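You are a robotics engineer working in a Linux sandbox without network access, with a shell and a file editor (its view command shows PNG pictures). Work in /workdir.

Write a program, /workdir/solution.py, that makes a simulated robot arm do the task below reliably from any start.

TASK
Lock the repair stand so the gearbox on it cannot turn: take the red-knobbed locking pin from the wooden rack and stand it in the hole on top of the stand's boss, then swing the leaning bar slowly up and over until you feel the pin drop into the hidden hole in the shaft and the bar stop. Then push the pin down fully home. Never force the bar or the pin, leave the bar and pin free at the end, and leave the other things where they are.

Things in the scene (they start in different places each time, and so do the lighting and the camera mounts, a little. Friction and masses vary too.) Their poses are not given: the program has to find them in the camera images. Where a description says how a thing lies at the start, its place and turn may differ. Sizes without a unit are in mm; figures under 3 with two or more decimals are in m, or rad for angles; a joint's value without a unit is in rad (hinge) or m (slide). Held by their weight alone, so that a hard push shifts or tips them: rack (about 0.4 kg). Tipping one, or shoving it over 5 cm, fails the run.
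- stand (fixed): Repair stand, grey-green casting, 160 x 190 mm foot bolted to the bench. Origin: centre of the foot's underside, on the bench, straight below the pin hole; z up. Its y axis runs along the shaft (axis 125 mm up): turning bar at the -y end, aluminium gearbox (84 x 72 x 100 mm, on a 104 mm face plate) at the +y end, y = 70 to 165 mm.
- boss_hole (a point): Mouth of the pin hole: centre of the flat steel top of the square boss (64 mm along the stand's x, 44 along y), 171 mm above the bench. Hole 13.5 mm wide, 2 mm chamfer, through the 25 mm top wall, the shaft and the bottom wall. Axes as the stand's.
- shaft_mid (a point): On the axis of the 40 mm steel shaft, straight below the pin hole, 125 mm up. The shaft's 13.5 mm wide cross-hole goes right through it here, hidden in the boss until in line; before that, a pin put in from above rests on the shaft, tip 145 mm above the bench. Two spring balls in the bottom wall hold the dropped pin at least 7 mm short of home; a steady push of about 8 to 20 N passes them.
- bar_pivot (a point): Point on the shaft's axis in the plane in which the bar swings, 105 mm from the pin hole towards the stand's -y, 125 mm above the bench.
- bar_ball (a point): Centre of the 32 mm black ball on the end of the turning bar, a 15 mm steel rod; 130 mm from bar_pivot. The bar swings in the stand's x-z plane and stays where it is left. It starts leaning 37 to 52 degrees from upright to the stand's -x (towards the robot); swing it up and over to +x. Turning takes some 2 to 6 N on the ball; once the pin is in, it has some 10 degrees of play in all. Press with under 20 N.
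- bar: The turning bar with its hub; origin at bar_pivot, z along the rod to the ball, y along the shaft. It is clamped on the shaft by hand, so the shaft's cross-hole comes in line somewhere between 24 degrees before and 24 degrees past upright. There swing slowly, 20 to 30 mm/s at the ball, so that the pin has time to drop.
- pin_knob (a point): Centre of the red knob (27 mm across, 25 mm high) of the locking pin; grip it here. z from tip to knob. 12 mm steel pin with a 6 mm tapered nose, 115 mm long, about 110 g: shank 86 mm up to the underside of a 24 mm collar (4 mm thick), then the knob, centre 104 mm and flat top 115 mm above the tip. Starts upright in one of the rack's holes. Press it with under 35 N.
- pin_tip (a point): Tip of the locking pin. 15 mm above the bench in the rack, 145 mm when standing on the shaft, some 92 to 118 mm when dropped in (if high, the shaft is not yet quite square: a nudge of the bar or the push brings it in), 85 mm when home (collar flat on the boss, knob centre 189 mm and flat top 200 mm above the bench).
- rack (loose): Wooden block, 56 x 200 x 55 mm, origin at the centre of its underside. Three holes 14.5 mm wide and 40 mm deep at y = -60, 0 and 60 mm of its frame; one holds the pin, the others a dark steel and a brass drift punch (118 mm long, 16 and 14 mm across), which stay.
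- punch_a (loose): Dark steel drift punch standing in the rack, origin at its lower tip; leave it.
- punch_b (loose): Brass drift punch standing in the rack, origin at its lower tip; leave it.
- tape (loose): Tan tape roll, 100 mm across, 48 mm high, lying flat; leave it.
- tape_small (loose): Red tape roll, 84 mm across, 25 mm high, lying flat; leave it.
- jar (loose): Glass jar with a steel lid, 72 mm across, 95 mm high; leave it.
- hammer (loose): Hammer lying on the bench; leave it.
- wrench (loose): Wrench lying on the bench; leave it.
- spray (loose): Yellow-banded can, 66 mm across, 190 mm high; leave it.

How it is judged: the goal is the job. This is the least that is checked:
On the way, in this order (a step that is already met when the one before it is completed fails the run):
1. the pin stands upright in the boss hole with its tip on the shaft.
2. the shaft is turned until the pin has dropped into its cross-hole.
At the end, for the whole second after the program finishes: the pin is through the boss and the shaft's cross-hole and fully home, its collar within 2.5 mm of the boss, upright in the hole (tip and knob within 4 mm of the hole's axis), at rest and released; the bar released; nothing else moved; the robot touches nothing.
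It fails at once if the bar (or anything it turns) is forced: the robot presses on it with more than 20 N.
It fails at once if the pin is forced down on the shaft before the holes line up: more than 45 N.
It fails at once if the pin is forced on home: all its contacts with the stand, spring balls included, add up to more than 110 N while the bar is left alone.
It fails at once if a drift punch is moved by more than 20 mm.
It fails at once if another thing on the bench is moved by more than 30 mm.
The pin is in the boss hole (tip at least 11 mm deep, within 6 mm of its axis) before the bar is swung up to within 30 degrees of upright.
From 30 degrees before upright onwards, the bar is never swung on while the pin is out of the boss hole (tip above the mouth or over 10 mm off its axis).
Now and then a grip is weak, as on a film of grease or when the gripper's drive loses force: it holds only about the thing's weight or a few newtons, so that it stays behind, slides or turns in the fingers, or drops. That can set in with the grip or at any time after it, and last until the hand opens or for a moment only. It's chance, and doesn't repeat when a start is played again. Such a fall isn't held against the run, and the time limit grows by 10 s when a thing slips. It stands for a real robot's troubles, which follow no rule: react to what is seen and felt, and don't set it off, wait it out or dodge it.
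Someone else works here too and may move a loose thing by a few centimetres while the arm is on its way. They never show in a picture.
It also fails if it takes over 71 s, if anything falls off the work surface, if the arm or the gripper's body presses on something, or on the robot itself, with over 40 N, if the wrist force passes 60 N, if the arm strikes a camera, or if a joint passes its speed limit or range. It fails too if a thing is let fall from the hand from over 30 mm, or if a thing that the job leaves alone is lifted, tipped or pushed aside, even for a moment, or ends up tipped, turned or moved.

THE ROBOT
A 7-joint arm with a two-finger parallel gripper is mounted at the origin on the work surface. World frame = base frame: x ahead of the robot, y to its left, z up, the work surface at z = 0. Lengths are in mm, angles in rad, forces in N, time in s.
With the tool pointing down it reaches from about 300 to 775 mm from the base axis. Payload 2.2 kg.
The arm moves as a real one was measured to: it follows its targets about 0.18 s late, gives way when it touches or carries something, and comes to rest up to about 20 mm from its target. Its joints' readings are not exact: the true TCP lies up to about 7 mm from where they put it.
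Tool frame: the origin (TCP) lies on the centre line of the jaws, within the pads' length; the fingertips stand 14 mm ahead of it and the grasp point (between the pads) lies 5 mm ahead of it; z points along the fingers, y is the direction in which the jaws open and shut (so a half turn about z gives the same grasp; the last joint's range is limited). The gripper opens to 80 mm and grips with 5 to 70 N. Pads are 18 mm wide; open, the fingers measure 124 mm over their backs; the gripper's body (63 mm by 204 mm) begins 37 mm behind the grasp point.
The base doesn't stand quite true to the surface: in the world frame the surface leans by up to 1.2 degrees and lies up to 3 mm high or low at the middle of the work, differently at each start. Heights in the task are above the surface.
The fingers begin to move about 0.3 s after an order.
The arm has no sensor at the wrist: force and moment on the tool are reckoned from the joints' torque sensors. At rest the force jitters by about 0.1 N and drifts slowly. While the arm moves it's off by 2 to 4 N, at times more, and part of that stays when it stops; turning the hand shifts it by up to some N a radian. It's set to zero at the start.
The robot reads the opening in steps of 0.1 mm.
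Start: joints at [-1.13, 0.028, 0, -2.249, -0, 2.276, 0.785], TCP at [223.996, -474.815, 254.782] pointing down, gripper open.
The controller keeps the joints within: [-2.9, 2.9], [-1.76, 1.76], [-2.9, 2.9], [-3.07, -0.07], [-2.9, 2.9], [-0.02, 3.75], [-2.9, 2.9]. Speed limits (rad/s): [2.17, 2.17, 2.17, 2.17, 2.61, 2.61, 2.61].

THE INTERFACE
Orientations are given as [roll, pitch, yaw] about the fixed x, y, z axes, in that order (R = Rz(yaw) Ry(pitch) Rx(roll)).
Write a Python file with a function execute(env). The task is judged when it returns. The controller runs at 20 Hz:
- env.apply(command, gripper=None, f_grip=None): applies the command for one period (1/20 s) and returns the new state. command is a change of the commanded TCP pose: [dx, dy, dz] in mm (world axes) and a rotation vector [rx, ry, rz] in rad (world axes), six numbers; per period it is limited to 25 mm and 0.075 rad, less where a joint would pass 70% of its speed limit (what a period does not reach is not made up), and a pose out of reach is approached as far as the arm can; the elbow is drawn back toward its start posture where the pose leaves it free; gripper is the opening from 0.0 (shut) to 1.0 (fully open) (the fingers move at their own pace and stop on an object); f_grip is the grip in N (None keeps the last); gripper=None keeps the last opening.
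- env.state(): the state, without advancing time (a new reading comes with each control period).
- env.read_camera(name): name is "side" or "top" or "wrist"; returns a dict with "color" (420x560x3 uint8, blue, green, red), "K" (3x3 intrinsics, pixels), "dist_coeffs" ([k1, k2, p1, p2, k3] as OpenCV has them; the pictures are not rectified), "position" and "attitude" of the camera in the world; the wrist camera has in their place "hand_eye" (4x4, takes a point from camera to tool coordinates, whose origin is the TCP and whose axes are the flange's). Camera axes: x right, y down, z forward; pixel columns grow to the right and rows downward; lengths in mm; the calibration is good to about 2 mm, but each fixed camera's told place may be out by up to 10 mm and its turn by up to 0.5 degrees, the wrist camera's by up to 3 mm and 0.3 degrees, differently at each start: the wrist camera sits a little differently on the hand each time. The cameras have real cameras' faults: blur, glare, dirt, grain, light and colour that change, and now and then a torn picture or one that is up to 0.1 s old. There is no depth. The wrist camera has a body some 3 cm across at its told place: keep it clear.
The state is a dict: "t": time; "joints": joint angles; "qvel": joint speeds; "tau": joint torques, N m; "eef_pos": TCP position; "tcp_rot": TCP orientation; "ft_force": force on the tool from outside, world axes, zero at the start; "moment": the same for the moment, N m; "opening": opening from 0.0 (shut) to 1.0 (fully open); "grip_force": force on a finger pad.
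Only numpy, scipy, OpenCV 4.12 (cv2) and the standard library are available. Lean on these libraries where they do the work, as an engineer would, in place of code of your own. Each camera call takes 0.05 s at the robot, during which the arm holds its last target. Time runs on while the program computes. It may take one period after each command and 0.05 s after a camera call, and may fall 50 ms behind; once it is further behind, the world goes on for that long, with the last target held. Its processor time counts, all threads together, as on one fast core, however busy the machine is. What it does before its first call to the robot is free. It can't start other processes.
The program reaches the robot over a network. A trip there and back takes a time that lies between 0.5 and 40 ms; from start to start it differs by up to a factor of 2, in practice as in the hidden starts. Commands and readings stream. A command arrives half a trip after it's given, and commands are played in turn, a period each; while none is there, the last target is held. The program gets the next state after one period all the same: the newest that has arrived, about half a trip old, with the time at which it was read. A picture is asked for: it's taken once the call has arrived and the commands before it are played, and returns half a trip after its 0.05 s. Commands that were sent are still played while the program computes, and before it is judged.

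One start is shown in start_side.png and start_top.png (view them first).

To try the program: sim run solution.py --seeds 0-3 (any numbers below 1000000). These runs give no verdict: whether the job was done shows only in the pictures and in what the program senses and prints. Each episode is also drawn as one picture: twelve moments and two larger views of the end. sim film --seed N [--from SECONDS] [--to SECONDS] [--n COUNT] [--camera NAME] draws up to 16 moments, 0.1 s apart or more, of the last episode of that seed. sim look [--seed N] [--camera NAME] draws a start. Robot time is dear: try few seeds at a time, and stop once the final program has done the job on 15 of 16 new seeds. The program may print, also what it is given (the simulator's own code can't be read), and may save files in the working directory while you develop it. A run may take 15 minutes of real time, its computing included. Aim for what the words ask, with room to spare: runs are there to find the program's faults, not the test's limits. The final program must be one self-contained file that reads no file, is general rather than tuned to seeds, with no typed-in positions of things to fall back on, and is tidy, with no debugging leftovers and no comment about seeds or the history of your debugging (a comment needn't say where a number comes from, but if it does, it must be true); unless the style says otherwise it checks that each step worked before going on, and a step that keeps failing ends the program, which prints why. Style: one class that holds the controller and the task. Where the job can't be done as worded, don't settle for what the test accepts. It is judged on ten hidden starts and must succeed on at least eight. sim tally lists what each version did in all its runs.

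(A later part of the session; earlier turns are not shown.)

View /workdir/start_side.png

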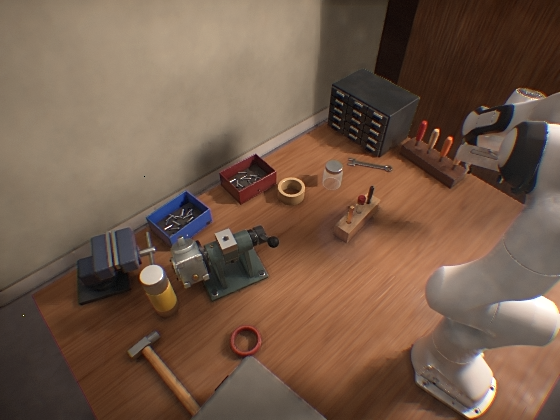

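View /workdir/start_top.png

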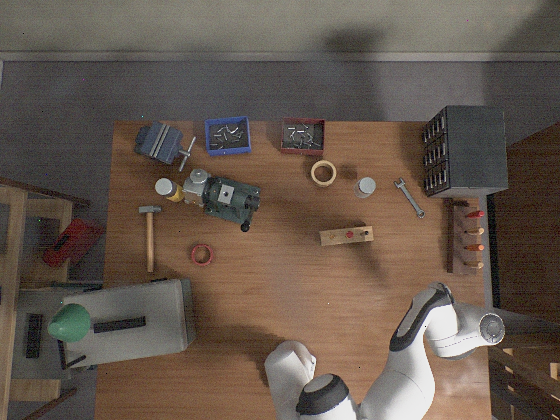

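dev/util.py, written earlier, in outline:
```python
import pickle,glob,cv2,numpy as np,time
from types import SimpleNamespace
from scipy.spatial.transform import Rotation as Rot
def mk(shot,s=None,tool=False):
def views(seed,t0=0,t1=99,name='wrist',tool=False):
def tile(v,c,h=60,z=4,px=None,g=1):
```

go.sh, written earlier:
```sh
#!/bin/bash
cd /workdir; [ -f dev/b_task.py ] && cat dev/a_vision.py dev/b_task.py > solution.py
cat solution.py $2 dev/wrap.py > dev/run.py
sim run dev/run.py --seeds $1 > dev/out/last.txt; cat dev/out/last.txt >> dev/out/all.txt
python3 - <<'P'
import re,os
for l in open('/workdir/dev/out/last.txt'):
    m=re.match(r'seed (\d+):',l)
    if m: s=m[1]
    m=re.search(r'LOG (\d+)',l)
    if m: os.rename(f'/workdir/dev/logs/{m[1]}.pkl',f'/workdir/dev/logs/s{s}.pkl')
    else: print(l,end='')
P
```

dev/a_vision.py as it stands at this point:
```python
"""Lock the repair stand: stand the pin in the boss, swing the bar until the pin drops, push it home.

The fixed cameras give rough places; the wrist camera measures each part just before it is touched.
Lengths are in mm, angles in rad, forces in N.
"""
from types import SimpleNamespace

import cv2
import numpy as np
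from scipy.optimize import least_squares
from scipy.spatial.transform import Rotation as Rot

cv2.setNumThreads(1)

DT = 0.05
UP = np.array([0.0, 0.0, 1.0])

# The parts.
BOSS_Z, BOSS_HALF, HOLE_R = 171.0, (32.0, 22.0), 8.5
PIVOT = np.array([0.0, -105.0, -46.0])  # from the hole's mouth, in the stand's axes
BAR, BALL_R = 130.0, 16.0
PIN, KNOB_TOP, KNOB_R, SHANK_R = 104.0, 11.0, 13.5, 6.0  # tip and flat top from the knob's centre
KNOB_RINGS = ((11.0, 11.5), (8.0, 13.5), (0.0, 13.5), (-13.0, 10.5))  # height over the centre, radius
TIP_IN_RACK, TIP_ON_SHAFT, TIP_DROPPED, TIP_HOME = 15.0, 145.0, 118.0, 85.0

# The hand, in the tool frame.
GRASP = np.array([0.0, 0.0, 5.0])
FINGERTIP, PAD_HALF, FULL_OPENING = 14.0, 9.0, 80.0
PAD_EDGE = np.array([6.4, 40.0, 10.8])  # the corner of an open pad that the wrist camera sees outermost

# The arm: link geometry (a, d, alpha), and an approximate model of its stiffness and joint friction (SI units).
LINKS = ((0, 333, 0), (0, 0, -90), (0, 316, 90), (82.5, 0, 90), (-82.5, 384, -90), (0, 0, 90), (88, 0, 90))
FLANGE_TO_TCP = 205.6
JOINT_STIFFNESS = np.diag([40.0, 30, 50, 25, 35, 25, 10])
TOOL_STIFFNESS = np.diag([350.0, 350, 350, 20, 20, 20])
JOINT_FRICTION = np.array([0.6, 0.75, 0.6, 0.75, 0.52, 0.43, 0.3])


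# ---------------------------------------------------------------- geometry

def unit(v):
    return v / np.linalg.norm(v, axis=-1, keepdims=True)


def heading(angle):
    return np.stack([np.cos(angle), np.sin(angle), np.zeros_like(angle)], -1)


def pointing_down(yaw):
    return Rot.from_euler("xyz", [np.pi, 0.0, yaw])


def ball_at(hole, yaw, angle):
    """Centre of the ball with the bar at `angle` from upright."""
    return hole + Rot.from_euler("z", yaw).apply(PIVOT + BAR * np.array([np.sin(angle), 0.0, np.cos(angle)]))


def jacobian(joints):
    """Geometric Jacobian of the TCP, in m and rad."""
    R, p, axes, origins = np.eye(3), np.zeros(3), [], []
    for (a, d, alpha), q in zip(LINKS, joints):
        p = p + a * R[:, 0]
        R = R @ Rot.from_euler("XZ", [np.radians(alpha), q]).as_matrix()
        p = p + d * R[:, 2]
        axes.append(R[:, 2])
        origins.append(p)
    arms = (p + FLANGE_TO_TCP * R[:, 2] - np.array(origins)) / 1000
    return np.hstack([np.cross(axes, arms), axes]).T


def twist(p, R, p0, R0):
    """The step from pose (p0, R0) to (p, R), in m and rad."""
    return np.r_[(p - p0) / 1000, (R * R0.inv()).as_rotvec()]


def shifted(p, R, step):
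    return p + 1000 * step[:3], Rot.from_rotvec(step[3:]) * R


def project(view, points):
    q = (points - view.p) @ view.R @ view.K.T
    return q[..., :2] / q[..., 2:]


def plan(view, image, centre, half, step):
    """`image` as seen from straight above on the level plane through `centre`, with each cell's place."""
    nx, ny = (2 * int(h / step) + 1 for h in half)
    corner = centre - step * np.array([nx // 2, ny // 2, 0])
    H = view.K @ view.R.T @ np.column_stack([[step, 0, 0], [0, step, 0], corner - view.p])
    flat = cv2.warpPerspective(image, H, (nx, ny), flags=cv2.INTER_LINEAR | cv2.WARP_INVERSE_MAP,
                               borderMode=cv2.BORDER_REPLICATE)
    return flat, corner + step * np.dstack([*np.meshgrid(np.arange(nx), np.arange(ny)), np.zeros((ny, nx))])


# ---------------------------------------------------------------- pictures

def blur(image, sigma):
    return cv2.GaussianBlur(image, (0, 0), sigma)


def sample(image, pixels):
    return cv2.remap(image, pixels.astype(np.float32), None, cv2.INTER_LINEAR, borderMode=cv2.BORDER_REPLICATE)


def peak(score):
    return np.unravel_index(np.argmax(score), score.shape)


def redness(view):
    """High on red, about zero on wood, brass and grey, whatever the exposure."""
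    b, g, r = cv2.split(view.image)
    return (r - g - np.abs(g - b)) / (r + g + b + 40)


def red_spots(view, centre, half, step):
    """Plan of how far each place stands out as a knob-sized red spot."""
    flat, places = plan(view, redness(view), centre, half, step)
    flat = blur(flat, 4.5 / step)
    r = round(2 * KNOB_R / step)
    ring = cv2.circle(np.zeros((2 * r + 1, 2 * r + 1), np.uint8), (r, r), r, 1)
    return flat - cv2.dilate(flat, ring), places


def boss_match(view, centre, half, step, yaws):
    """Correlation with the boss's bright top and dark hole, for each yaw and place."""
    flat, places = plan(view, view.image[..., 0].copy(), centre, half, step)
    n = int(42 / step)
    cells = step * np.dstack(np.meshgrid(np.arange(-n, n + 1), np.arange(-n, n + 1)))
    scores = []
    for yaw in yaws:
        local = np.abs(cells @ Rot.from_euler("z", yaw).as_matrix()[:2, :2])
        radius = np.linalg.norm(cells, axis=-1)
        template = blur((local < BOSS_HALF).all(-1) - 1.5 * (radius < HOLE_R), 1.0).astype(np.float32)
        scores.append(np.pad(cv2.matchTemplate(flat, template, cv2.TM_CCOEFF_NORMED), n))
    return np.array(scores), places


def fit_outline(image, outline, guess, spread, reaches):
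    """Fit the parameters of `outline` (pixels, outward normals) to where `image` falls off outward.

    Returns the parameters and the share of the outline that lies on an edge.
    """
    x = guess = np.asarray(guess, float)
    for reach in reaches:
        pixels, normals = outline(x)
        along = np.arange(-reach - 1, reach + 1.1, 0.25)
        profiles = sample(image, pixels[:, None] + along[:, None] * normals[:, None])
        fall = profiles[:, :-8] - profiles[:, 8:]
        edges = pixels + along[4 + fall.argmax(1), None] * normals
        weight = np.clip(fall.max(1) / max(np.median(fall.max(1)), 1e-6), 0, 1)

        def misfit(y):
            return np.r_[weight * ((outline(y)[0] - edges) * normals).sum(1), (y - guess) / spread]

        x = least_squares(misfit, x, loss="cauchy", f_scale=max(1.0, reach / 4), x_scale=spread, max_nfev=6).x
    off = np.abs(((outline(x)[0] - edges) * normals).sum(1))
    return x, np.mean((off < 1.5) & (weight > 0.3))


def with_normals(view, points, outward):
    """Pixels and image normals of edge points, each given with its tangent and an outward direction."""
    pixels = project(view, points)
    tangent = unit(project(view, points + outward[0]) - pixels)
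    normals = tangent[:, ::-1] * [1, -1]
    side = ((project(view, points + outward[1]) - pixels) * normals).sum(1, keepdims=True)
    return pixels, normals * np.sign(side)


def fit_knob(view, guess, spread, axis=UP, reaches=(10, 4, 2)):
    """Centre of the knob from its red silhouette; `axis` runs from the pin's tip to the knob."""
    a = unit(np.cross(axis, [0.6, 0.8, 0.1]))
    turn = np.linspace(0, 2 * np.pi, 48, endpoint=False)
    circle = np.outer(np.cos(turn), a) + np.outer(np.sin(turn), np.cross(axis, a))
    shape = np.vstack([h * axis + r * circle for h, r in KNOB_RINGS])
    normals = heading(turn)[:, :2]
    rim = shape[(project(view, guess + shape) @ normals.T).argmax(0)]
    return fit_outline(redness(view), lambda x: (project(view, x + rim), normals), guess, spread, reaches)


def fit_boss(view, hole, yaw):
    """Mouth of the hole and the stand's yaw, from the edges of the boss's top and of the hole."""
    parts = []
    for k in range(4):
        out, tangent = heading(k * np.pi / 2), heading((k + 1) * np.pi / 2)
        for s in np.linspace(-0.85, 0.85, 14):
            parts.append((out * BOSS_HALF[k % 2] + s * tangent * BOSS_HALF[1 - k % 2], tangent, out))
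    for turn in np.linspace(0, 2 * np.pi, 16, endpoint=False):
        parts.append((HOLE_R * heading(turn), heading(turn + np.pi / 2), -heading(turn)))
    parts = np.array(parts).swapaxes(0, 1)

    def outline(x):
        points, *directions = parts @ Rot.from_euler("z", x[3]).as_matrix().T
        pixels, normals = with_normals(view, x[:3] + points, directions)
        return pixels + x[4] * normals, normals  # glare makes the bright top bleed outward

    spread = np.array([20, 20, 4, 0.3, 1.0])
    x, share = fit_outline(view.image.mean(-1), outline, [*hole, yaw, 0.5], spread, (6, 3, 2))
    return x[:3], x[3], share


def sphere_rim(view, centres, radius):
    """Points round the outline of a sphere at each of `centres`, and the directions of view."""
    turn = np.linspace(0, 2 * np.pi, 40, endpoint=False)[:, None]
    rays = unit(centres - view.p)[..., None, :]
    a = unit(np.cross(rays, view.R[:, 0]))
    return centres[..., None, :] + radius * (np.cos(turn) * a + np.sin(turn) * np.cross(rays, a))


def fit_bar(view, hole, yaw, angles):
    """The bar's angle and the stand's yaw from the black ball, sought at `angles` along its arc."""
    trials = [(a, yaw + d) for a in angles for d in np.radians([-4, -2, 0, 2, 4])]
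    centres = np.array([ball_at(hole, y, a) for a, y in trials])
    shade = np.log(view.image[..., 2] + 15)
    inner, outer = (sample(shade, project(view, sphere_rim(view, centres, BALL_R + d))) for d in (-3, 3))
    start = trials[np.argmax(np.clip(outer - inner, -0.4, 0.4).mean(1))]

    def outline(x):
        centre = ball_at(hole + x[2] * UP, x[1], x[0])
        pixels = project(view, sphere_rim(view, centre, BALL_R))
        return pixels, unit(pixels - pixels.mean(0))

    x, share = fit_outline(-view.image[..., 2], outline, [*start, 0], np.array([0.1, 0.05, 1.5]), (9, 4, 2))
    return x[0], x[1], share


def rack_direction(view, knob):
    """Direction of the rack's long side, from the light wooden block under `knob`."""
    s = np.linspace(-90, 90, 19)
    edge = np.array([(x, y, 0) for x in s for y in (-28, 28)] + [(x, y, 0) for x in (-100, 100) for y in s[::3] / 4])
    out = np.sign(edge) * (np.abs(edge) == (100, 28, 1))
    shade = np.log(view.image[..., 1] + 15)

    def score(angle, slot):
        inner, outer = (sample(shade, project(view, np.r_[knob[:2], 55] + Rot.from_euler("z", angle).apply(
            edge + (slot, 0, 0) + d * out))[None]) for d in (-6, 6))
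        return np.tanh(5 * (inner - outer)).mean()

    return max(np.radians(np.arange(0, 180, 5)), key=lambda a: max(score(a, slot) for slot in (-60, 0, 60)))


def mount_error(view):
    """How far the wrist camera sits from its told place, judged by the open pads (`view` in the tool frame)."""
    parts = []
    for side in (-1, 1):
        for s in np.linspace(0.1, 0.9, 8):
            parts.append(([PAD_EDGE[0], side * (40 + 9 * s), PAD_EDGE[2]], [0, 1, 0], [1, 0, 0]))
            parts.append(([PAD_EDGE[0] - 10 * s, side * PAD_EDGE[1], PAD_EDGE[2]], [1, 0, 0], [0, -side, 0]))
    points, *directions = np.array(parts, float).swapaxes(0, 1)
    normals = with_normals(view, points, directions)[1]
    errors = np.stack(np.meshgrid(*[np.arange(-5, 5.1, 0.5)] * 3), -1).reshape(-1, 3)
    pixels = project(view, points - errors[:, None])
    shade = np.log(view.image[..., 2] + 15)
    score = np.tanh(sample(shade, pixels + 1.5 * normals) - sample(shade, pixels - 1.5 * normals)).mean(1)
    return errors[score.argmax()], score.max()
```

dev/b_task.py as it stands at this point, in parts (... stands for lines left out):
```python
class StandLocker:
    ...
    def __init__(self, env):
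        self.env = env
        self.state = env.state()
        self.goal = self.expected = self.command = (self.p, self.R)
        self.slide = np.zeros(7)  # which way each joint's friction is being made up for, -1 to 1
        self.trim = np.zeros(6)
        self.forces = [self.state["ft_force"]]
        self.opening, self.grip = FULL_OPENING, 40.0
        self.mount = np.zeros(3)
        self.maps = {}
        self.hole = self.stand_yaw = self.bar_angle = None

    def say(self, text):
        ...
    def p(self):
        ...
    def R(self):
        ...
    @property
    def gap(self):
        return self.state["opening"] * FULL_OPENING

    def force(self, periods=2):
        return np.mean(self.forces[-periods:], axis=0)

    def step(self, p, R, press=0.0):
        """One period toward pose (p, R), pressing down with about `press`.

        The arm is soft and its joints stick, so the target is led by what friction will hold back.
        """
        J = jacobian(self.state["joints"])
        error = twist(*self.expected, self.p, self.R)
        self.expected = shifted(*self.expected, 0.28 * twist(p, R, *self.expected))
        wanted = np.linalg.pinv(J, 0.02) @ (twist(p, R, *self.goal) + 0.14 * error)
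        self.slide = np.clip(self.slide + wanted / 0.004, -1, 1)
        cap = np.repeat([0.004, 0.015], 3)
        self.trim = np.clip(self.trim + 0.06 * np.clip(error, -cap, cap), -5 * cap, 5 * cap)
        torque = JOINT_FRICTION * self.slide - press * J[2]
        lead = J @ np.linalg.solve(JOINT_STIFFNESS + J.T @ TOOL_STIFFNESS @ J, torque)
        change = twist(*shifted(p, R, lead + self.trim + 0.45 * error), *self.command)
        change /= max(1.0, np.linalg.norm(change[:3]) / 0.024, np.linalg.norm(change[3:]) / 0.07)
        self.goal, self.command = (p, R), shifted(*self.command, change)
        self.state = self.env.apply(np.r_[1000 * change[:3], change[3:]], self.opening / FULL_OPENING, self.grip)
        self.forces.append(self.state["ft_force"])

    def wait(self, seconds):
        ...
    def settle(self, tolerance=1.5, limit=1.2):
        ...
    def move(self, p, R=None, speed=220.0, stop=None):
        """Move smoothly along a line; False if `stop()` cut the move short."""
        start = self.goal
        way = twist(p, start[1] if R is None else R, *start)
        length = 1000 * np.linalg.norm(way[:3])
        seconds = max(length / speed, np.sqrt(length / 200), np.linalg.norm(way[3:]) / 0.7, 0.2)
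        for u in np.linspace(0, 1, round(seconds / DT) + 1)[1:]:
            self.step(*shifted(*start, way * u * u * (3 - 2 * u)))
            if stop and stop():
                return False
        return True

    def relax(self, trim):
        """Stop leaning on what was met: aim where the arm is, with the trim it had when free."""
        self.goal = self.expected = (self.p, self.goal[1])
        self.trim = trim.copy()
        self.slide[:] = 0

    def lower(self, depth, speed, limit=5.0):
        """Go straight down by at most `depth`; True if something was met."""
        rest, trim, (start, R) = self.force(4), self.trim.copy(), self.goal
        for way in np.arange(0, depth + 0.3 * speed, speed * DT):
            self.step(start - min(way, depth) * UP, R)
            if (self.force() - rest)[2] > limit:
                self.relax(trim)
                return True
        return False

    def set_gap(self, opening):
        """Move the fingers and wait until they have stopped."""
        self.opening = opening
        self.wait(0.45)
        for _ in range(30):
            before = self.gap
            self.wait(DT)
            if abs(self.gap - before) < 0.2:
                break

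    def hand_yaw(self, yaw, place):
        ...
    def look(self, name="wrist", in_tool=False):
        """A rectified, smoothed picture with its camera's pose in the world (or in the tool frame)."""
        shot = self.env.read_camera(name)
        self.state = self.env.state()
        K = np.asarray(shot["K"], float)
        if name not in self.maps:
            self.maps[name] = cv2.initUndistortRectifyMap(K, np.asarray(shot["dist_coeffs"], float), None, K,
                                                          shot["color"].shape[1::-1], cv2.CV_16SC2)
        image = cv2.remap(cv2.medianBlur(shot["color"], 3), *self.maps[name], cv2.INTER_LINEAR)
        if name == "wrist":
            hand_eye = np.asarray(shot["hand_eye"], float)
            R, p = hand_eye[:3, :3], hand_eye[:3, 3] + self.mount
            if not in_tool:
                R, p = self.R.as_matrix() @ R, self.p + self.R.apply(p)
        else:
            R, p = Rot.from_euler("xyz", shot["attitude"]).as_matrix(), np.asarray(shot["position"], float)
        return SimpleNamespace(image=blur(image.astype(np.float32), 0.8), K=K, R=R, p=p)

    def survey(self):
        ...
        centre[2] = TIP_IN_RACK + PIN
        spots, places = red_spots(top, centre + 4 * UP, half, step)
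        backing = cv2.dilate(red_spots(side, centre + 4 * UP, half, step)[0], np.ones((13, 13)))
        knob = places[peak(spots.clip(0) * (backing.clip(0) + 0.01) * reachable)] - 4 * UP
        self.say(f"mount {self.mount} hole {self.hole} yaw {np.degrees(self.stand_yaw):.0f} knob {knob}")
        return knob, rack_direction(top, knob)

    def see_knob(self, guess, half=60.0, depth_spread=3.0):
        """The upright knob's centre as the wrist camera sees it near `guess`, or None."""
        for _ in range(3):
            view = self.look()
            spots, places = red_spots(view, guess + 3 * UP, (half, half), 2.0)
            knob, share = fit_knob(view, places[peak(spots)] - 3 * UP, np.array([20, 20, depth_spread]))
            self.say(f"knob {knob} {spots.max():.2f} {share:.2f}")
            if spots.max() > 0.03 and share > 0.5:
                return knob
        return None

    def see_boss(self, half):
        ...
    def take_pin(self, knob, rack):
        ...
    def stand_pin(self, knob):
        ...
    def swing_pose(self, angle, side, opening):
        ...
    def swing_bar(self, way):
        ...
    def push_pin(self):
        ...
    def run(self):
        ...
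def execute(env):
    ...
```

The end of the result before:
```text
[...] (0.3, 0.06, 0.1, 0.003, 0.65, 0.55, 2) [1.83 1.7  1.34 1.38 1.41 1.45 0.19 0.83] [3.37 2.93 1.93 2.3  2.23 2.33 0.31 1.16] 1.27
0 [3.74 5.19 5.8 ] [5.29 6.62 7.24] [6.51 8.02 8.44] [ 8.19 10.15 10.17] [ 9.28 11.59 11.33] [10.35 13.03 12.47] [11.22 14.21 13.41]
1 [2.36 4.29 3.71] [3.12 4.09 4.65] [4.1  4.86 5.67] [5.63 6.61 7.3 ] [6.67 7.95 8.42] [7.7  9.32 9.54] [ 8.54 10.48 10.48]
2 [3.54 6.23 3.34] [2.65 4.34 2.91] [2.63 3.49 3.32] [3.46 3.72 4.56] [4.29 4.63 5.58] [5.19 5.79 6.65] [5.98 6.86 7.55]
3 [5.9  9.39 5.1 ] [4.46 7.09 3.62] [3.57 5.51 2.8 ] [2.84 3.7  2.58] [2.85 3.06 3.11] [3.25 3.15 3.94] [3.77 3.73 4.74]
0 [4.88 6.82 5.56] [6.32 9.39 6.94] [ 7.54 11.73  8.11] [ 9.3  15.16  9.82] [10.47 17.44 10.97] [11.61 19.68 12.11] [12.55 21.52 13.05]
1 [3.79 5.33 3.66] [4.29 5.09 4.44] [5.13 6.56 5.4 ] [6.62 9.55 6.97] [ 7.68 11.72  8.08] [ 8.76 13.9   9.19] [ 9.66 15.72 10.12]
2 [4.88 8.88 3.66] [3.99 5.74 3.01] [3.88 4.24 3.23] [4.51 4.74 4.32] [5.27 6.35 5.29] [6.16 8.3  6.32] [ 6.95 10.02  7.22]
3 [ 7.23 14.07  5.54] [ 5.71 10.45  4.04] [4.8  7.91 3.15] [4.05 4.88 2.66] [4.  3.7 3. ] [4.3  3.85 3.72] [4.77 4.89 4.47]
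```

```bash
cd /workdir/dev; cat > t4.py <<'E'
from util import *
from a_vision import *
import a_vision as A
T=[]
sets=[]
for s,g in ((0,[477,-316,121.]),(1,[516,-406,121.])):
    V=views(s,2,6.7);V=[V[1],V[2],V[3]]
    sets.append((V,np.array(g)))
def run(rings,bias,show=False):
    A.KNOB_RINGS=rings
    fo=fit_outline
    def f2(image,outline,*a):
        def o(x):
            p,n=outline(x);return p-bias*n,n
        r=fo(image,o,*a);f2.px=o(r[0])[0];return r
    A.fit_outline=f2
    for V,g in sets:
        for v in V:
            x,sh=fit_knob(v,g,np.array([20,20,20.]));x,sh=fit_knob(v,x,np.array([20,20,20.]));print(x,round(sh,2),end=' ')
            if show:
                v2=SimpleNamespace(image=np.dstack([redness(v)*600+60]*3),st=v.st);T.append(tile(v2,f2.px.mean(0),70,3,f2.px))
        print()
    A.fit_outline=fo
for r,b in ((13.5,0),(13.5,1),(13.5,2),(13,1),(13,1.5),(12.7,1)):
    print(r,b);run(((11,r-2),(8,r),(0,r),(-13,r-2.5)),b,show=(r,b)==(13,1))
sheet(T,3)
E
python3 t4.py
```

View /workdir/dev/w.png

```text
13.5 0
[ 479.06 -309.77  103.21] 0.96 [ 478.87 -308.63  112.94] 0.83 [ 478.8  -308.42  117.21] 0.62 
[ 518.13 -401.18  102.61] 0.81 [ 517.61 -399.84  113.6 ] 0.67 [ 517.32 -403.26  118.07] 0.69 
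13.5 1
[ 477.42 -312.54  111.58] 0.98 [ 477.82 -310.54  116.35] 0.9 [ 478.21 -309.51  118.48] 0.62 
[ 517.36 -403.75  110.51] 0.81 [ 517.26 -402.09  117.11] 0.65 [ 517.29 -403.94  118.41] 0.65 
13.5 2
[ 475.78 -315.18  119.54] 0.96 [ 476.85 -312.37  119.58] 0.83 [ 477.57 -310.7   119.73] 0.62 
[ 516.58 -406.34  118.42] 0.81 [ 516.95 -404.15  120.3 ] 0.67 [ 517.16 -405.06  119.43] 0.58 
13 1
[ 476.09 -314.73  118.23] 0.98 [ 476.68 -312.61  120.03] 0.92 [ 477.25 -311.32  120.42] 0.6 
[ 516.62 -406.19  117.75] 0.81 [ 516.94 -404.53  120.86] 0.69 [ 516.62 -407.43  122.79] 0.67 
13 1.5
[ 475.26 -316.1   122.31] 0.96 [ 476.2  -313.48  121.6 ] 0.92 [ 476.89 -311.92  121.07] 0.67 
[ 516.24 -407.42  121.55] 0.79 [ 516.76 -405.61  122.49] 0.69 [ 516.6  -407.95  123.26] 0.6 
12.7 1
[ 475.37 -315.96  121.97] 0.98 [ 475.96 -313.92  122.38] 0.92 [ 476.63 -312.48  121.65] 0.71 
[ 516.24 -407.45  121.65] 0.81 [ 516.7  -405.91  122.94] 0.69 [ 516.42 -409.12  124.82] 0.56
```

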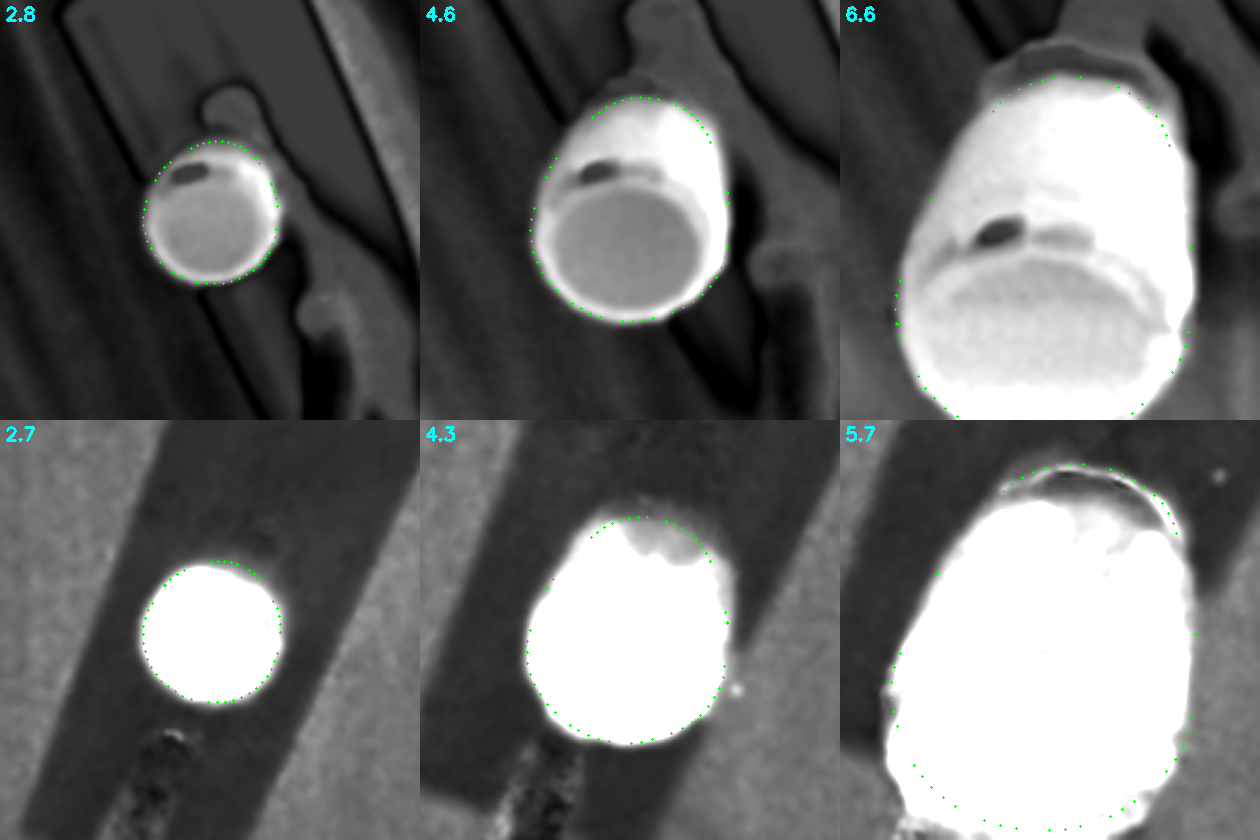

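```bash
cd /workdir/dev; python3 - <<'E'
s=open('a_vision.py').read()
s=s.replace("KNOB_RINGS = ((11.0, 11.5), (8.0, 13.5), (0.0, 13.5), (-13.0, 10.5))","KNOB_RINGS = ((11.0, 11.0), (8.0, 13.0), (0.0, 13.0), (-13.0, 10.5))")
s=s.replace('''    return fit_outline(redness(view), lambda x: (project(view, x + rim), normals), guess, spread, reaches)
''','''    dull_rim = 1.3 * normals  # the glossy knob mirrors its surroundings at the very edge
    return fit_outline(redness(view), lambda x: (project(view, x + rim) - dull_rim, normals), guess, spread, reaches)


def shank_direction(views, knob, tilt):
    """Direction from the held knob to the tip, in the tool frame, sought near `tilt` about the jaws' axis.

    The shank is a mirror and shows against some backgrounds only, so several pictures vote.
    """
    trials = np.radians([(a, b) for a in np.arange(-20, 20.1, 0.5) for b in np.arange(-2, 2.1, 0.5)])
    axes = Rot.from_euler("yx", trials + (tilt, 0)).apply(UP)[:, None]
    beside = unit(np.cross(axes, knob - views[0].p))
    turn = np.linspace(0.3, np.pi - 0.3, 12)[:, None]
    shoulder = PIN - 6
    end_out = np.cos(turn) * beside + np.sin(turn) * np.cross(axes, beside)
    out = np.concatenate([end_out, np.repeat(beside, 6, 1), np.repeat(-beside, 6, 1)], 1)
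    along = np.r_[np.full(12, shoulder), np.tile(np.linspace(45, shoulder, 6), 2)][:, None]
    inner, outer = (project(views[0], knob + along * axes + (SHANK_R + d) * out) for d in (-0.9, 0.9))
    votes = []
    for view in views:
        shade = np.log(view.image + 15)
        edge = np.tanh(np.linalg.norm(sample(shade, outer) - sample(shade, inner), axis=-1) / 0.25)
        votes.append(np.sqrt(edge[:, :12].mean(1) * edge[:, 12:].mean(1)))
    score = np.mean(np.log(np.array(votes) + 0.1), axis=0) - 0.15 * np.tanh(np.linalg.norm(trials, axis=1) / 0.1)
    return axes[score.argmax(), 0]
''')
s=s.replace("JOINT_STIFFNESS =","JOINT_SPEED = np.array([2.17, 2.17, 2.17, 2.17, 2.61, 2.61, 2.61])\nJOINT_STIFFNESS =")
open('a_vision.py','w').write(s)
E
cat > t5.py <<'E'
from util import *
from a_vision import *
T=[]
for s,ts in ((0,(9.6,12.9,14.6,15.1)),(1,(8.7,12.7,14.4,15.4))):
    V=[views(s,t-.11,t+.11,tool=True)[0] for t in ts]
    for v in V:
        k,sh=fit_knob(v,np.array([3,0,2.]),np.array([6,1,6.]),-UP,(14,5,2));d=shank_direction([v],k,0);print(k,sh,k+104*d)
        t=np.linspace(0,6.28,20);T.append(tile(v,(220,300),120,2,project(v,k+98*d+6*heading(t)),1 if s==0 else .6))
    t=time.process_time();print(k+104*shank_direction(V[:2],k,0),time.process_time()-t)
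sheet(T)
E
python3 t5.py
```

View /workdir/dev/w.png

```text
[ 3.46  0.67 -4.3 ] 0.5625 [ 3.46  0.67 99.7 ]
[ 1.9  -0.16 -2.08] 0.6666666666666666 [ -2.64  -1.07 101.81]
[ 1.74 -0.18 -1.68] 0.6875 [ 12.61   3.43 101.69]
[ 1.87 -0.23 -1.72] 0.6875 [ 13.64   2.47 101.57]
[  1.87   0.68 102.27] 0.004706630000000045
[ 0.28 -0.97 -0.43] 0.6458333333333334 [  5.72   1.75 103.39]
[ 0.68 -1.42 -0.62] 0.5208333333333334 [  6.13   1.3  103.2 ]
[ 1.33 -1.21 -1.14] 0.6875 [  5.87   1.51 102.72]
[ 6.01  1.04 -4.37] 0.4583333333333333 [ 6.91  1.95 99.62]
[ 6.91  1.95 99.62] 0.0051481700000000075
```

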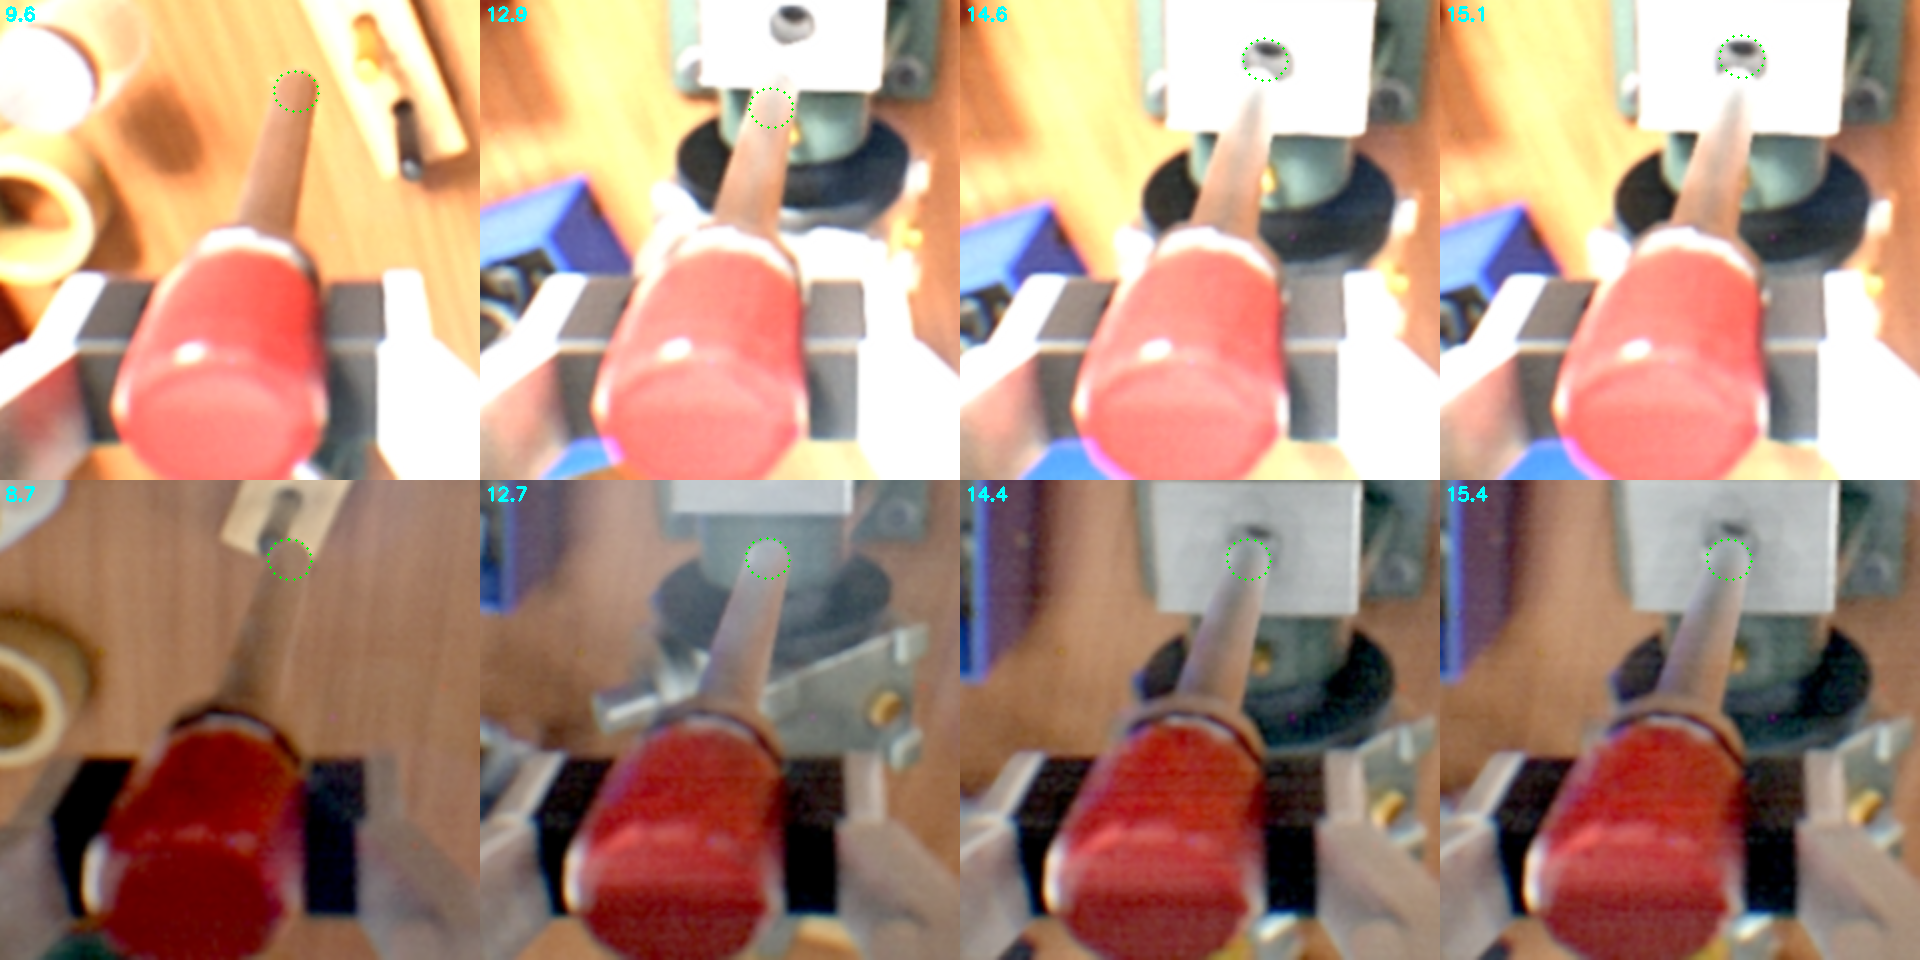

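```bash
cd /workdir/dev; python3 - <<'E'
s=open('b_task.py').read()
s=s.replace('''        self.slide = np.zeros(7)''','''        self.pending = [self.goal] * 3  # goals the arm has not begun to follow yet
        self.slide = np.zeros(7)''')
s=s.replace('''    def step(self, p''','''    def expect(self, goal):
        """Advance by one period the pose that a free, frictionless arm would have."""
        self.pending.append(goal)
        self.expected = shifted(*self.expected, 0.55 * twist(*self.pending.pop(0), *self.expected))

    def step(self, p''')
s=s.replace('''        self.expected = shifted(*self.expected, 0.28 * twist(p, R, *self.expected))
        wanted = np.linalg.pinv(J, 0.02) @ (''','''        self.expect((p, R))
        to_joints = np.linalg.pinv(J, 0.01)
        wanted = to_joints @ (''')
s=s.replace("-5 * cap, 5 * cap","-8 * cap, 8 * cap")
s=s.replace('''        change /= max(1.0, np.linalg.norm(change[:3]) / 0.024, np.linalg.norm(change[3:]) / 0.07)
''','''        change /= max(1.0, np.linalg.norm(change[:3]) / 0.024, np.linalg.norm(change[3:]) / 0.07,
                      np.max(np.abs(to_joints @ change) / (0.5 * JOINT_SPEED * DT)))
''')
s=s.replace('''        self.goal = self.expected = (self.p, self.goal[1])
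        self.trim = trim.copy()
        self.slide[:] = 0
''','''        self.aim((self.p, self.goal[1]))
        self.trim = trim.copy()
        self.slide[:] = 0
        self.wait(0.2)
''').replace('''    def relax(''','''    def aim(self, pose):
        self.goal = self.expected = pose
        self.pending = [pose] * len(self.pending)

    def relax(''')
s=s.replace('''        self.state = self.env.state()
        K =''','''        self.state = self.env.state()
        self.expect(self.goal)
        K =''')
s=s.replace("np.sqrt(length / 200)","np.sqrt(length / 160)")
a=s.index("    def lower(");b=s.index("    def set_gap")
s=s[:a]+'''    def lower(self, depth, speed=25.0, limit=5.0):
        """Go straight down by at most `depth`; True if something was met."""
        rest, trim, (start, R) = self.force(4), self.trim.copy(), self.goal
        for way in np.arange(0, depth + 0.3 * speed, speed * DT):
            self.step(start - min(way, depth) * UP, R)
            if (self.force() - rest)[2] > limit and self.p[2] - self.expected[0][2] > 1.5:
                self.relax(trim)
                return True
        return False

'''+s[b:]
s=s[:s.index("    def see_knob")]+'''    def see_knob(self, guess, half, depth_spread):
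        """The upright knob's centre as the wrist camera sees it near `guess`, or None."""
        for _ in range(3):
            view = self.look()
            spots, places = red_spots(view, guess + 3 * UP, (half, half), 2.0)
            knob = places[peak(spots)] - 3 * UP
            for _ in range(2):
                knob, share = fit_knob(view, knob, np.array([20, 20, depth_spread]))
            self.say(f"knob {knob} {spots.max():.2f} {share:.2f}")
            if spots.max() > 0.03 and share > 0.5:
                return knob
        return None

    def see_held_knob(self, view):
        """Centre of the knob between the pads, in the tool frame."""
        fits = [fit_knob(view, GRASP + dz * UP, np.array([3.0, 1.0, 3.0]), -UP, (14, 5, 2)) for dz in (0, -9, 9)]
        self.say(f"held {fits}")
        return max(fits, key=lambda fit: fit[1])[0]

    def see_boss(self, half):
        """Measure the hole and the stand's yaw with the wrist camera."""
        for _ in range(3):
            view = self.look()
            yaws = self.stand_yaw + np.radians(np.arange(-12, 13, 4))
            scores, places = boss_match(view, self.hole, (half + 44, half + 44), 1.5, yaws)
            best = peak(scores)
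            hole, yaw, share = fit_boss(view, places[best[1:]], yaws[best[0]])
            self.say(f"boss {hole} {np.degrees(yaw):.1f} {scores.max():.2f} {share:.2f}")
            if share > 0.4:
                self.hole, self.stand_yaw = hole, yaw
                return
        raise RuntimeError("the boss cannot be made out")

    def see_tip_height(self):
        """Height over the bench of the tip of the pin in the boss, judged by its knob; None if it is not there."""
        view = self.look()
        rises = np.arange(TIP_HOME - 6, TIP_ON_SHAFT + 16, 2.0) + PIN - BOSS_Z
        centres = self.hole + rises[:, None] * UP
        red = redness(view)
        inner, outer = (sample(red, project(view, sphere_rim(view, centres, r))).mean(1) for r in (8, 19))
        guess = centres[np.argmax(inner - outer)]
        knob, share = fit_knob(view, guess, np.array([3.0, 3.0, 20.0]), UP, (14, 5, 2))
        ray = knob - view.p
        on_axis = view.p + ray * ((self.hole - view.p)[:2] @ ray[:2]) / (ray[:2] @ ray[:2])
        self.say(f"in boss {knob - self.hole} {on_axis - self.hole} {share:.2f} {np.max(inner - outer):.2f}")
        if share < 0.4 or np.max(inner - outer) < 0.03 or np.linalg.norm((knob - self.hole)[:2]) > 14:
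            return None
        return on_axis[2] - self.hole[2] + BOSS_Z - PIN

    # ------------------------------------------------------------ the job

    def dropped(self):
        return self.gap < 20

    def take_pin(self, knob, rack):
        """Draw the pin out of the rack by its knob; True if it came along."""
        across = rack - np.pi
        clear_of_bar = self.stand_yaw - np.pi / 2
        R = pointing_down(self.hand_yaw(np.clip(clear_of_bar, across - 0.45, across + 0.45), knob))
        self.opening = 56.0
        self.move(knob + 110 * UP, R)
        self.settle(4)
        for _ in range(4):
            knob = self.see_knob(knob, 70, 4)
            if knob is None:
                return False
            if np.linalg.norm(self.p - knob - 45 * UP) < 8:
                break
            self.move(knob + 45 * UP)
            self.settle()
        self.move(knob + GRASP, speed=60)
        self.settle(1.0)
        self.see_held_knob(self.look(in_tool=True))
        self.set_gap(0.0)
        self.say(f"gap {self.gap} {self.p - knob}")
        return (self.move(self.goal[0] + 55 * UP, speed=50, stop=self.dropped)
                and self.move(np.r_[self.goal[0][:2], 365], stop=self.dropped))

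    def carry(self, p, R, views):
        """Move with the pin, taking pictures of it against changing backgrounds; False if it was lost."""
        def watch():
            if len(self.forces) % 12 == 0:
                views.append(self.look(in_tool=True))
            return self.dropped()

        return self.move(p, R, stop=watch)

    def stand_pin(self):
        """Lower the held pin into the boss until it stands on the shaft; False if it was lost on the way."""
        R = pointing_down(self.hand_yaw(self.stand_yaw - np.pi / 2, self.hole))
        views = []
        if not self.carry(np.r_[self.hole[:2], 365], R, views):
            return False
        self.move(self.hole + (50 + PIN) * UP + GRASP)
        self.settle(3)
        self.see_boss(30)
        knob = self.see_held_knob(self.look(in_tool=True))
        tip = knob + PIN * shank_direction(views, knob, 0.0)
        self.say(f"tip {tip} from {len(views)}")
        self.move(self.hole + 20 * UP - R.apply(tip))
        self.settle(2.0)
        self.see_boss(8)
        for offset in ((0, 0, 0), (4.5, 0, 0), (-4.5, 0, 0), (0, 4.5, 0), (0, -4.5, 0)):
            self.move(self.hole + 10 * UP - R.apply(tip + offset))
            self.settle(1.0)
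            if self.dropped():
                return False
            met = self.lower(44)
            depth = (self.hole - self.p - self.R.apply(tip))[2]
            self.say(f"met {met} depth {depth:.1f} at {self.p}")
            self.see_held_knob(self.look(in_tool=True))
            if depth > 15:
                self.set_gap(56.0)
                return True
            self.move(self.goal[0] + (depth + 10) * UP)
        raise RuntimeError("the pin does not go into the hole")

    def see_bar(self):
        """Check that the pin stands on the shaft, and measure the bar."""
        self.move(self.goal[0] + 30 * UP, speed=120)
        self.move(self.hole + Rot.from_euler("z", self.stand_yaw).apply([0, -45, 140]))
        self.settle(3)
        self.say(f"tip height {self.see_tip_height()}")
        self.bar_angle, self.stand_yaw, share = fit_bar(self.look(), self.hole, self.stand_yaw,
                                                        np.radians(np.arange(-58, -30, 1.5)))
        self.say(f"bar {np.degrees(self.bar_angle):.1f} yaw {np.degrees(self.stand_yaw):.1f} {share:.2f}")

    def swing_pose(self, angle, side):
        """Hand pose with the ball at `angle` between the open jaws, against the pad on `side` (0: neither)."""
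        ball = ball_at(self.hole, self.stand_yaw, angle)
        yaw = self.hand_yaw(self.stand_yaw - np.pi / 2, ball_at(self.hole, self.stand_yaw, -0.6))
        with_bar = 0.25 * (angle - np.hypot(angle, 0.15))
        for_reach = (715 - np.linalg.norm(ball[:2])) / FLANGE_TO_TCP
        R = Rot.from_rotvec(min(with_bar, for_reach) * heading(self.stand_yaw + np.pi / 2)) * pointing_down(yaw)
        return ball - R.apply([0, side * (self.opening / 2 - BALL_R), 3.0]), R

    def swing_bar(self, way):
        """Push the ball along its arc with one pad until the bar stops."""
        self.opening = 56.0
        p, R = self.swing_pose(self.bar_angle, 0)
        self.move(p + R.apply([0, 0, -45]), R)
        self.move(p, R)
        self.settle(2)
        self.look()
        rest, trim = self.force(4), self.trim.copy()
        self.move(*self.swing_pose(self.bar_angle, way))
        angle, history = self.bar_angle, []
        while way * angle < np.radians(34):
            speed = 45 if way * angle < np.radians(-31) else 24
            angle += way * speed * DT / BAR
            self.step(*self.swing_pose(angle, way))
            ahead = way * Rot.from_euler("z", self.stand_yaw).apply([np.cos(angle), 0, -np.sin(angle)])
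            force = self.force(3) - rest
            history.append((-force @ ahead, (self.expected[0] - self.p) @ ahead))
            load, lag = history[-1] - np.median(history[-36:-6], axis=0) if len(history) > 20 else (0, 0)
            if (load > 4 and lag > 2.5) or np.linalg.norm(force) > 14:
                break
        self.say(f"stop at {np.degrees(angle):.1f} load {load:.1f} lag {lag:.1f} {np.array(history[-1])} max {np.max(np.array(history[:-12]), 0)}")
        self.relax(trim)
        self.look()
        self.move(self.p + self.R.apply([0, way * 10, 0]))
        self.move(np.r_[self.goal[0][:2], self.hole[2] + 125])

    def push_pin(self):
        self.opening = 0.0
        upright = pointing_down(self.hand_yaw(self.stand_yaw - np.pi / 2, self.hole))
        self.move(self.hole + 120 * UP, upright)
        self.settle(3)
        self.see_boss(6)
        height = self.see_tip_height()
        self.say(f"tip height {height}")
        R = Rot.from_rotvec(-0.14 * heading(self.stand_yaw)) * upright
        top = self.hole + (height + PIN + KNOB_TOP - BOSS_Z) * UP
        self.move(top + 12 * UP - R.apply([-3, 0, FINGERTIP]), R)
        self.settle(1.0)
        rest, trim = self.force(4), self.trim.copy()
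        met = self.lower(40)
        self.say(f"met {met} {self.p - self.hole}")
        place = self.goal[0]
        for press in np.arange(4, 45, 0.6):
            self.aim((np.r_[place[:2], self.p[2]], R))
            self.step(*self.goal, press)
            if (self.force(3) - rest)[2] > 25:
                break
        self.say(f"pressed {press} {self.p} {self.p - self.hole}")
        self.relax(trim)
        self.move(self.hole + 100 * UP, upright)
        self.settle(3)
        self.see_boss(6)
        self.say(f"tip height {self.see_tip_height()}")

    def run(self):
        if not (self.take_pin(*self.survey()) and self.stand_pin()):
            self.wait(2)
            self.look()
            self.look("top")
            self.look("side")
            raise RuntimeError("lost")
        self.see_bar()
        self.swing_bar(1)
        self.push_pin()


def execute(env):
    try:
        StandLocker(env).run()
    except RuntimeError as error:
        print(f"stopped: {error}")
'''
s=s.replace('self.say(f"held {fits}")','self.say("held " + " ".join(f"{f[0]} {f[1]:.2f}" for f in fits))')
open('b_task.py','w').write(s)
E
./go.sh 1-4
```

```text
seed 1: ran (38.03 s, 0.07 s of it while the program computed)
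  peaks (forces smoothed over 0.04 s; joint_speed as a share of its limit): {'wrist_N': 26.42, 'joint_speed': 0.44}
  printed:
      0.3 s  mount [1.  1.5 0. ] hole [677. 201. 171.] yaw 16 knob [ 509. -387.  119.]
      2.6 s  knob [ 516.5 -406.6  119.2] 0.38 0.83
      4.5 s  knob [ 516.9 -404.5  121.4] 0.45 0.79
      6.4 s  held [ 5.2  2.7 -0.6] 0.69 [-2.   0.2  4.7] 0.73 [-1.8 -0.1 10.3] 0.48
      7.2 s  gap 25.93788819875776 [ 0.6 -0.9  5.7]
     14.1 s  boss [690.6 182.8 168.9] 15.2 0.88 0.99
     14.2 s  held [ 1.5 -1.3  1.7] 0.54 [-2.9 -1.3  6.1] 0.69 [-3.5 -0.3 12. ] 0.62
     14.2 s  tip [  0.7   1.4 110. ] from 5
     15.6 s  boss [689.6 184.1 167.9] 15.1 0.83 0.85
     18.4 s  met True depth 24.0 at [691.1 185.4 253.8]
     18.4 s  held [ 2.9 -0.7  0.9] 0.65 [ 0.1 -0.9  3.3] 0.71 [-7.3 -2.7 15.5] 0.60
     21.1 s  in boss [ 3.2  0.6 80.7] [ 3.2  0.3 81.2] 0.56 0.36
     21.1 s  tip height 148.15514374864193
     21.2 s  bar -44.6 yaw 16.2 0.85
     28.4 s  stop at 6.3 load 5.0 lag 3.8 [7.2 3.9] max [4.1 6.9]
     30.7 s  boss [689.5 185.7 164.9] 15.0 0.68 0.72
     30.8 s  in boss [ 1.8  1.2 33.8] [ 1.8  0.  36.2] 0.79 0.48
     30.8 s  tip height 103.22044189863294
     33.6 s  met True [ 0.1 -1.8 62.2]
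     35.2 s  pressed 22.599999999999987 [688.8 183.8 216.3] [-0.7 -2.  51.4]
     36.7 s  boss [689.2 187.3 163.5] 15.2 0.67 0.74
     36.7 s  in boss [ 1.7  2.3 21.9] [ 1.7  0.  26.2] 0.77 0.47
     36.7 s  tip height 93.19230635600113
seed 2: ran (11.61 s, 0.07 s of it while the program computed)
  peaks (forces smoothed over 0.04 s; joint_speed as a share of its limit): {'wrist_N': 2.02, 'joint_speed': 0.4}
  printed:
      0.3 s  mount [ 1.5 -1.  -0.5] hole [620. 177. 171.] yaw -16 knob [ 527. -291.  119.]
      3.1 s  knob [ 519.8 -303.4  123.3] 0.34 0.90
      4.9 s  knob [ 520.  -301.5  119.7] 0.35 0.92
      6.8 s  held [-1.9 -1.1  6.2] 0.90 [-1.8 -1.   6. ] 0.92 [-2.7 -1.2  7.3] 0.94
      7.5 s  gap 25.788819875776397 [-0.1 -0.2  5.2]
    stopped: lost
seed 3: ran (10.63 s, 0.09 s of it while the program computed)
  peaks (forces smoothed over 0.04 s; joint_speed as a share of its limit): {'wrist_N': 3.54, 'joint_speed': 0.39}
  printed:
      0.3 s  mount [-0.5 -0.5  0.5] hole [602. 126. 171.] yaw 0 knob [ 539. -456.  119.]
      2.7 s  knob [ 537.9 -458.4  120.5] 0.44 0.81
      4.2 s  knob [ 538.4 -457.3  120. ] 0.47 0.85
      5.8 s  held [-2.3 -1.4  6.2] 0.75 [-1.8 -1.6  5.3] 0.77 [ 2.3 -0.7  6.3] 0.52
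      6.5 s  gap 25.93788819875776 [-0.1 -0.3  5.2]
    stopped: lost
seed 4: ran (31.6 s, 0.07 s of it while the program computed)
  peaks (forces smoothed over 0.04 s; joint_speed as a share of its limit): {'wrist_N': 10.54, 'joint_speed': 0.5}
  printed:
      0.3 s  mount [-1.  -0.5 -3. ] hole [599.  48. 171.] yaw -16 knob [ 500. -327.  119.]
      3.0 s  knob [ 512.1 -335.   131.1] 0.34 0.98
      4.8 s  knob [ 512.6 -334.5  130.8] 0.40 0.92
      6.7 s  held [-2.4  0.9  6.2] 0.75 [ 7.1  2.9 -8.4] 0.38 [-3.3  0.4  8.3] 0.79
      7.4 s  gap 25.788819875776397 [ 0.8 -0.8  5.6]
     12.9 s  boss [610.7  45.6 168.7] -14.0 0.89 0.76
     12.9 s  held [ 0.5 -0.2  4.9] 0.77 [ 10.1   2.5 -10.5] 0.50 [ 0.7 -0.2  4.7] 0.81
     12.9 s  tip [ -0.2   1.6 108.6] from 3
     14.6 s  boss [609.6  46.9 169.8] -14.3 0.86 0.65
     17.8 s  met True depth 14.8 at [610.9  45.6 263.7]
     17.8 s  held [ 0.8 -0.3  4.6] 0.62 [ 9.4  2.7 -9.9] 0.48 [ 0.8 -0.3  4.6] 0.73
     20.3 s  met True depth -11.7 at [612.6  50.6 290.1]
     20.4 s  held [ 0.4 -0.2  5.1] 0.65 [ 10.1   2.3 -10.5] 0.44 [ 0.5 -0.2  4.9] 0.67
     23.7 s  met True depth 14.8 at [609.8  43.  263.6]
     23.7 s  held [ 0.5 -0.3  4.8] 0.67 [  9.5   2.6 -10. ] 0.50 [ 0.6 -0.3  4.6] 0.77
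     26.3 s  met True depth -5.8 at [613.5  45.4 284.2]
     26.4 s  held [ 0.3 -0.1  5.3] 0.69 [ 10.3   2.5 -10.7] 0.50 [ 0.5 -0.2  5.1] 0.69
     29.9 s  met True depth 14.7 at [608.6  46.4 263.7]
     29.9 s  held [ 0.7 -0.2  4.8] 0.69 [  9.9   2.6 -10.3] 0.44 [ 0.9 -0.3  4.5] 0.73
    stopped: the pin does not go into the hole
seed 1 drawn, picture: /workdir/pics/film_28_1.png
seed 2 drawn, picture: /workdir/pics/film_28_2.png
seed 3 drawn, picture: /workdir/pics/film_28_3.png
seed 4 drawn, picture: /workdir/pics/film_28_4.png
4 run
```

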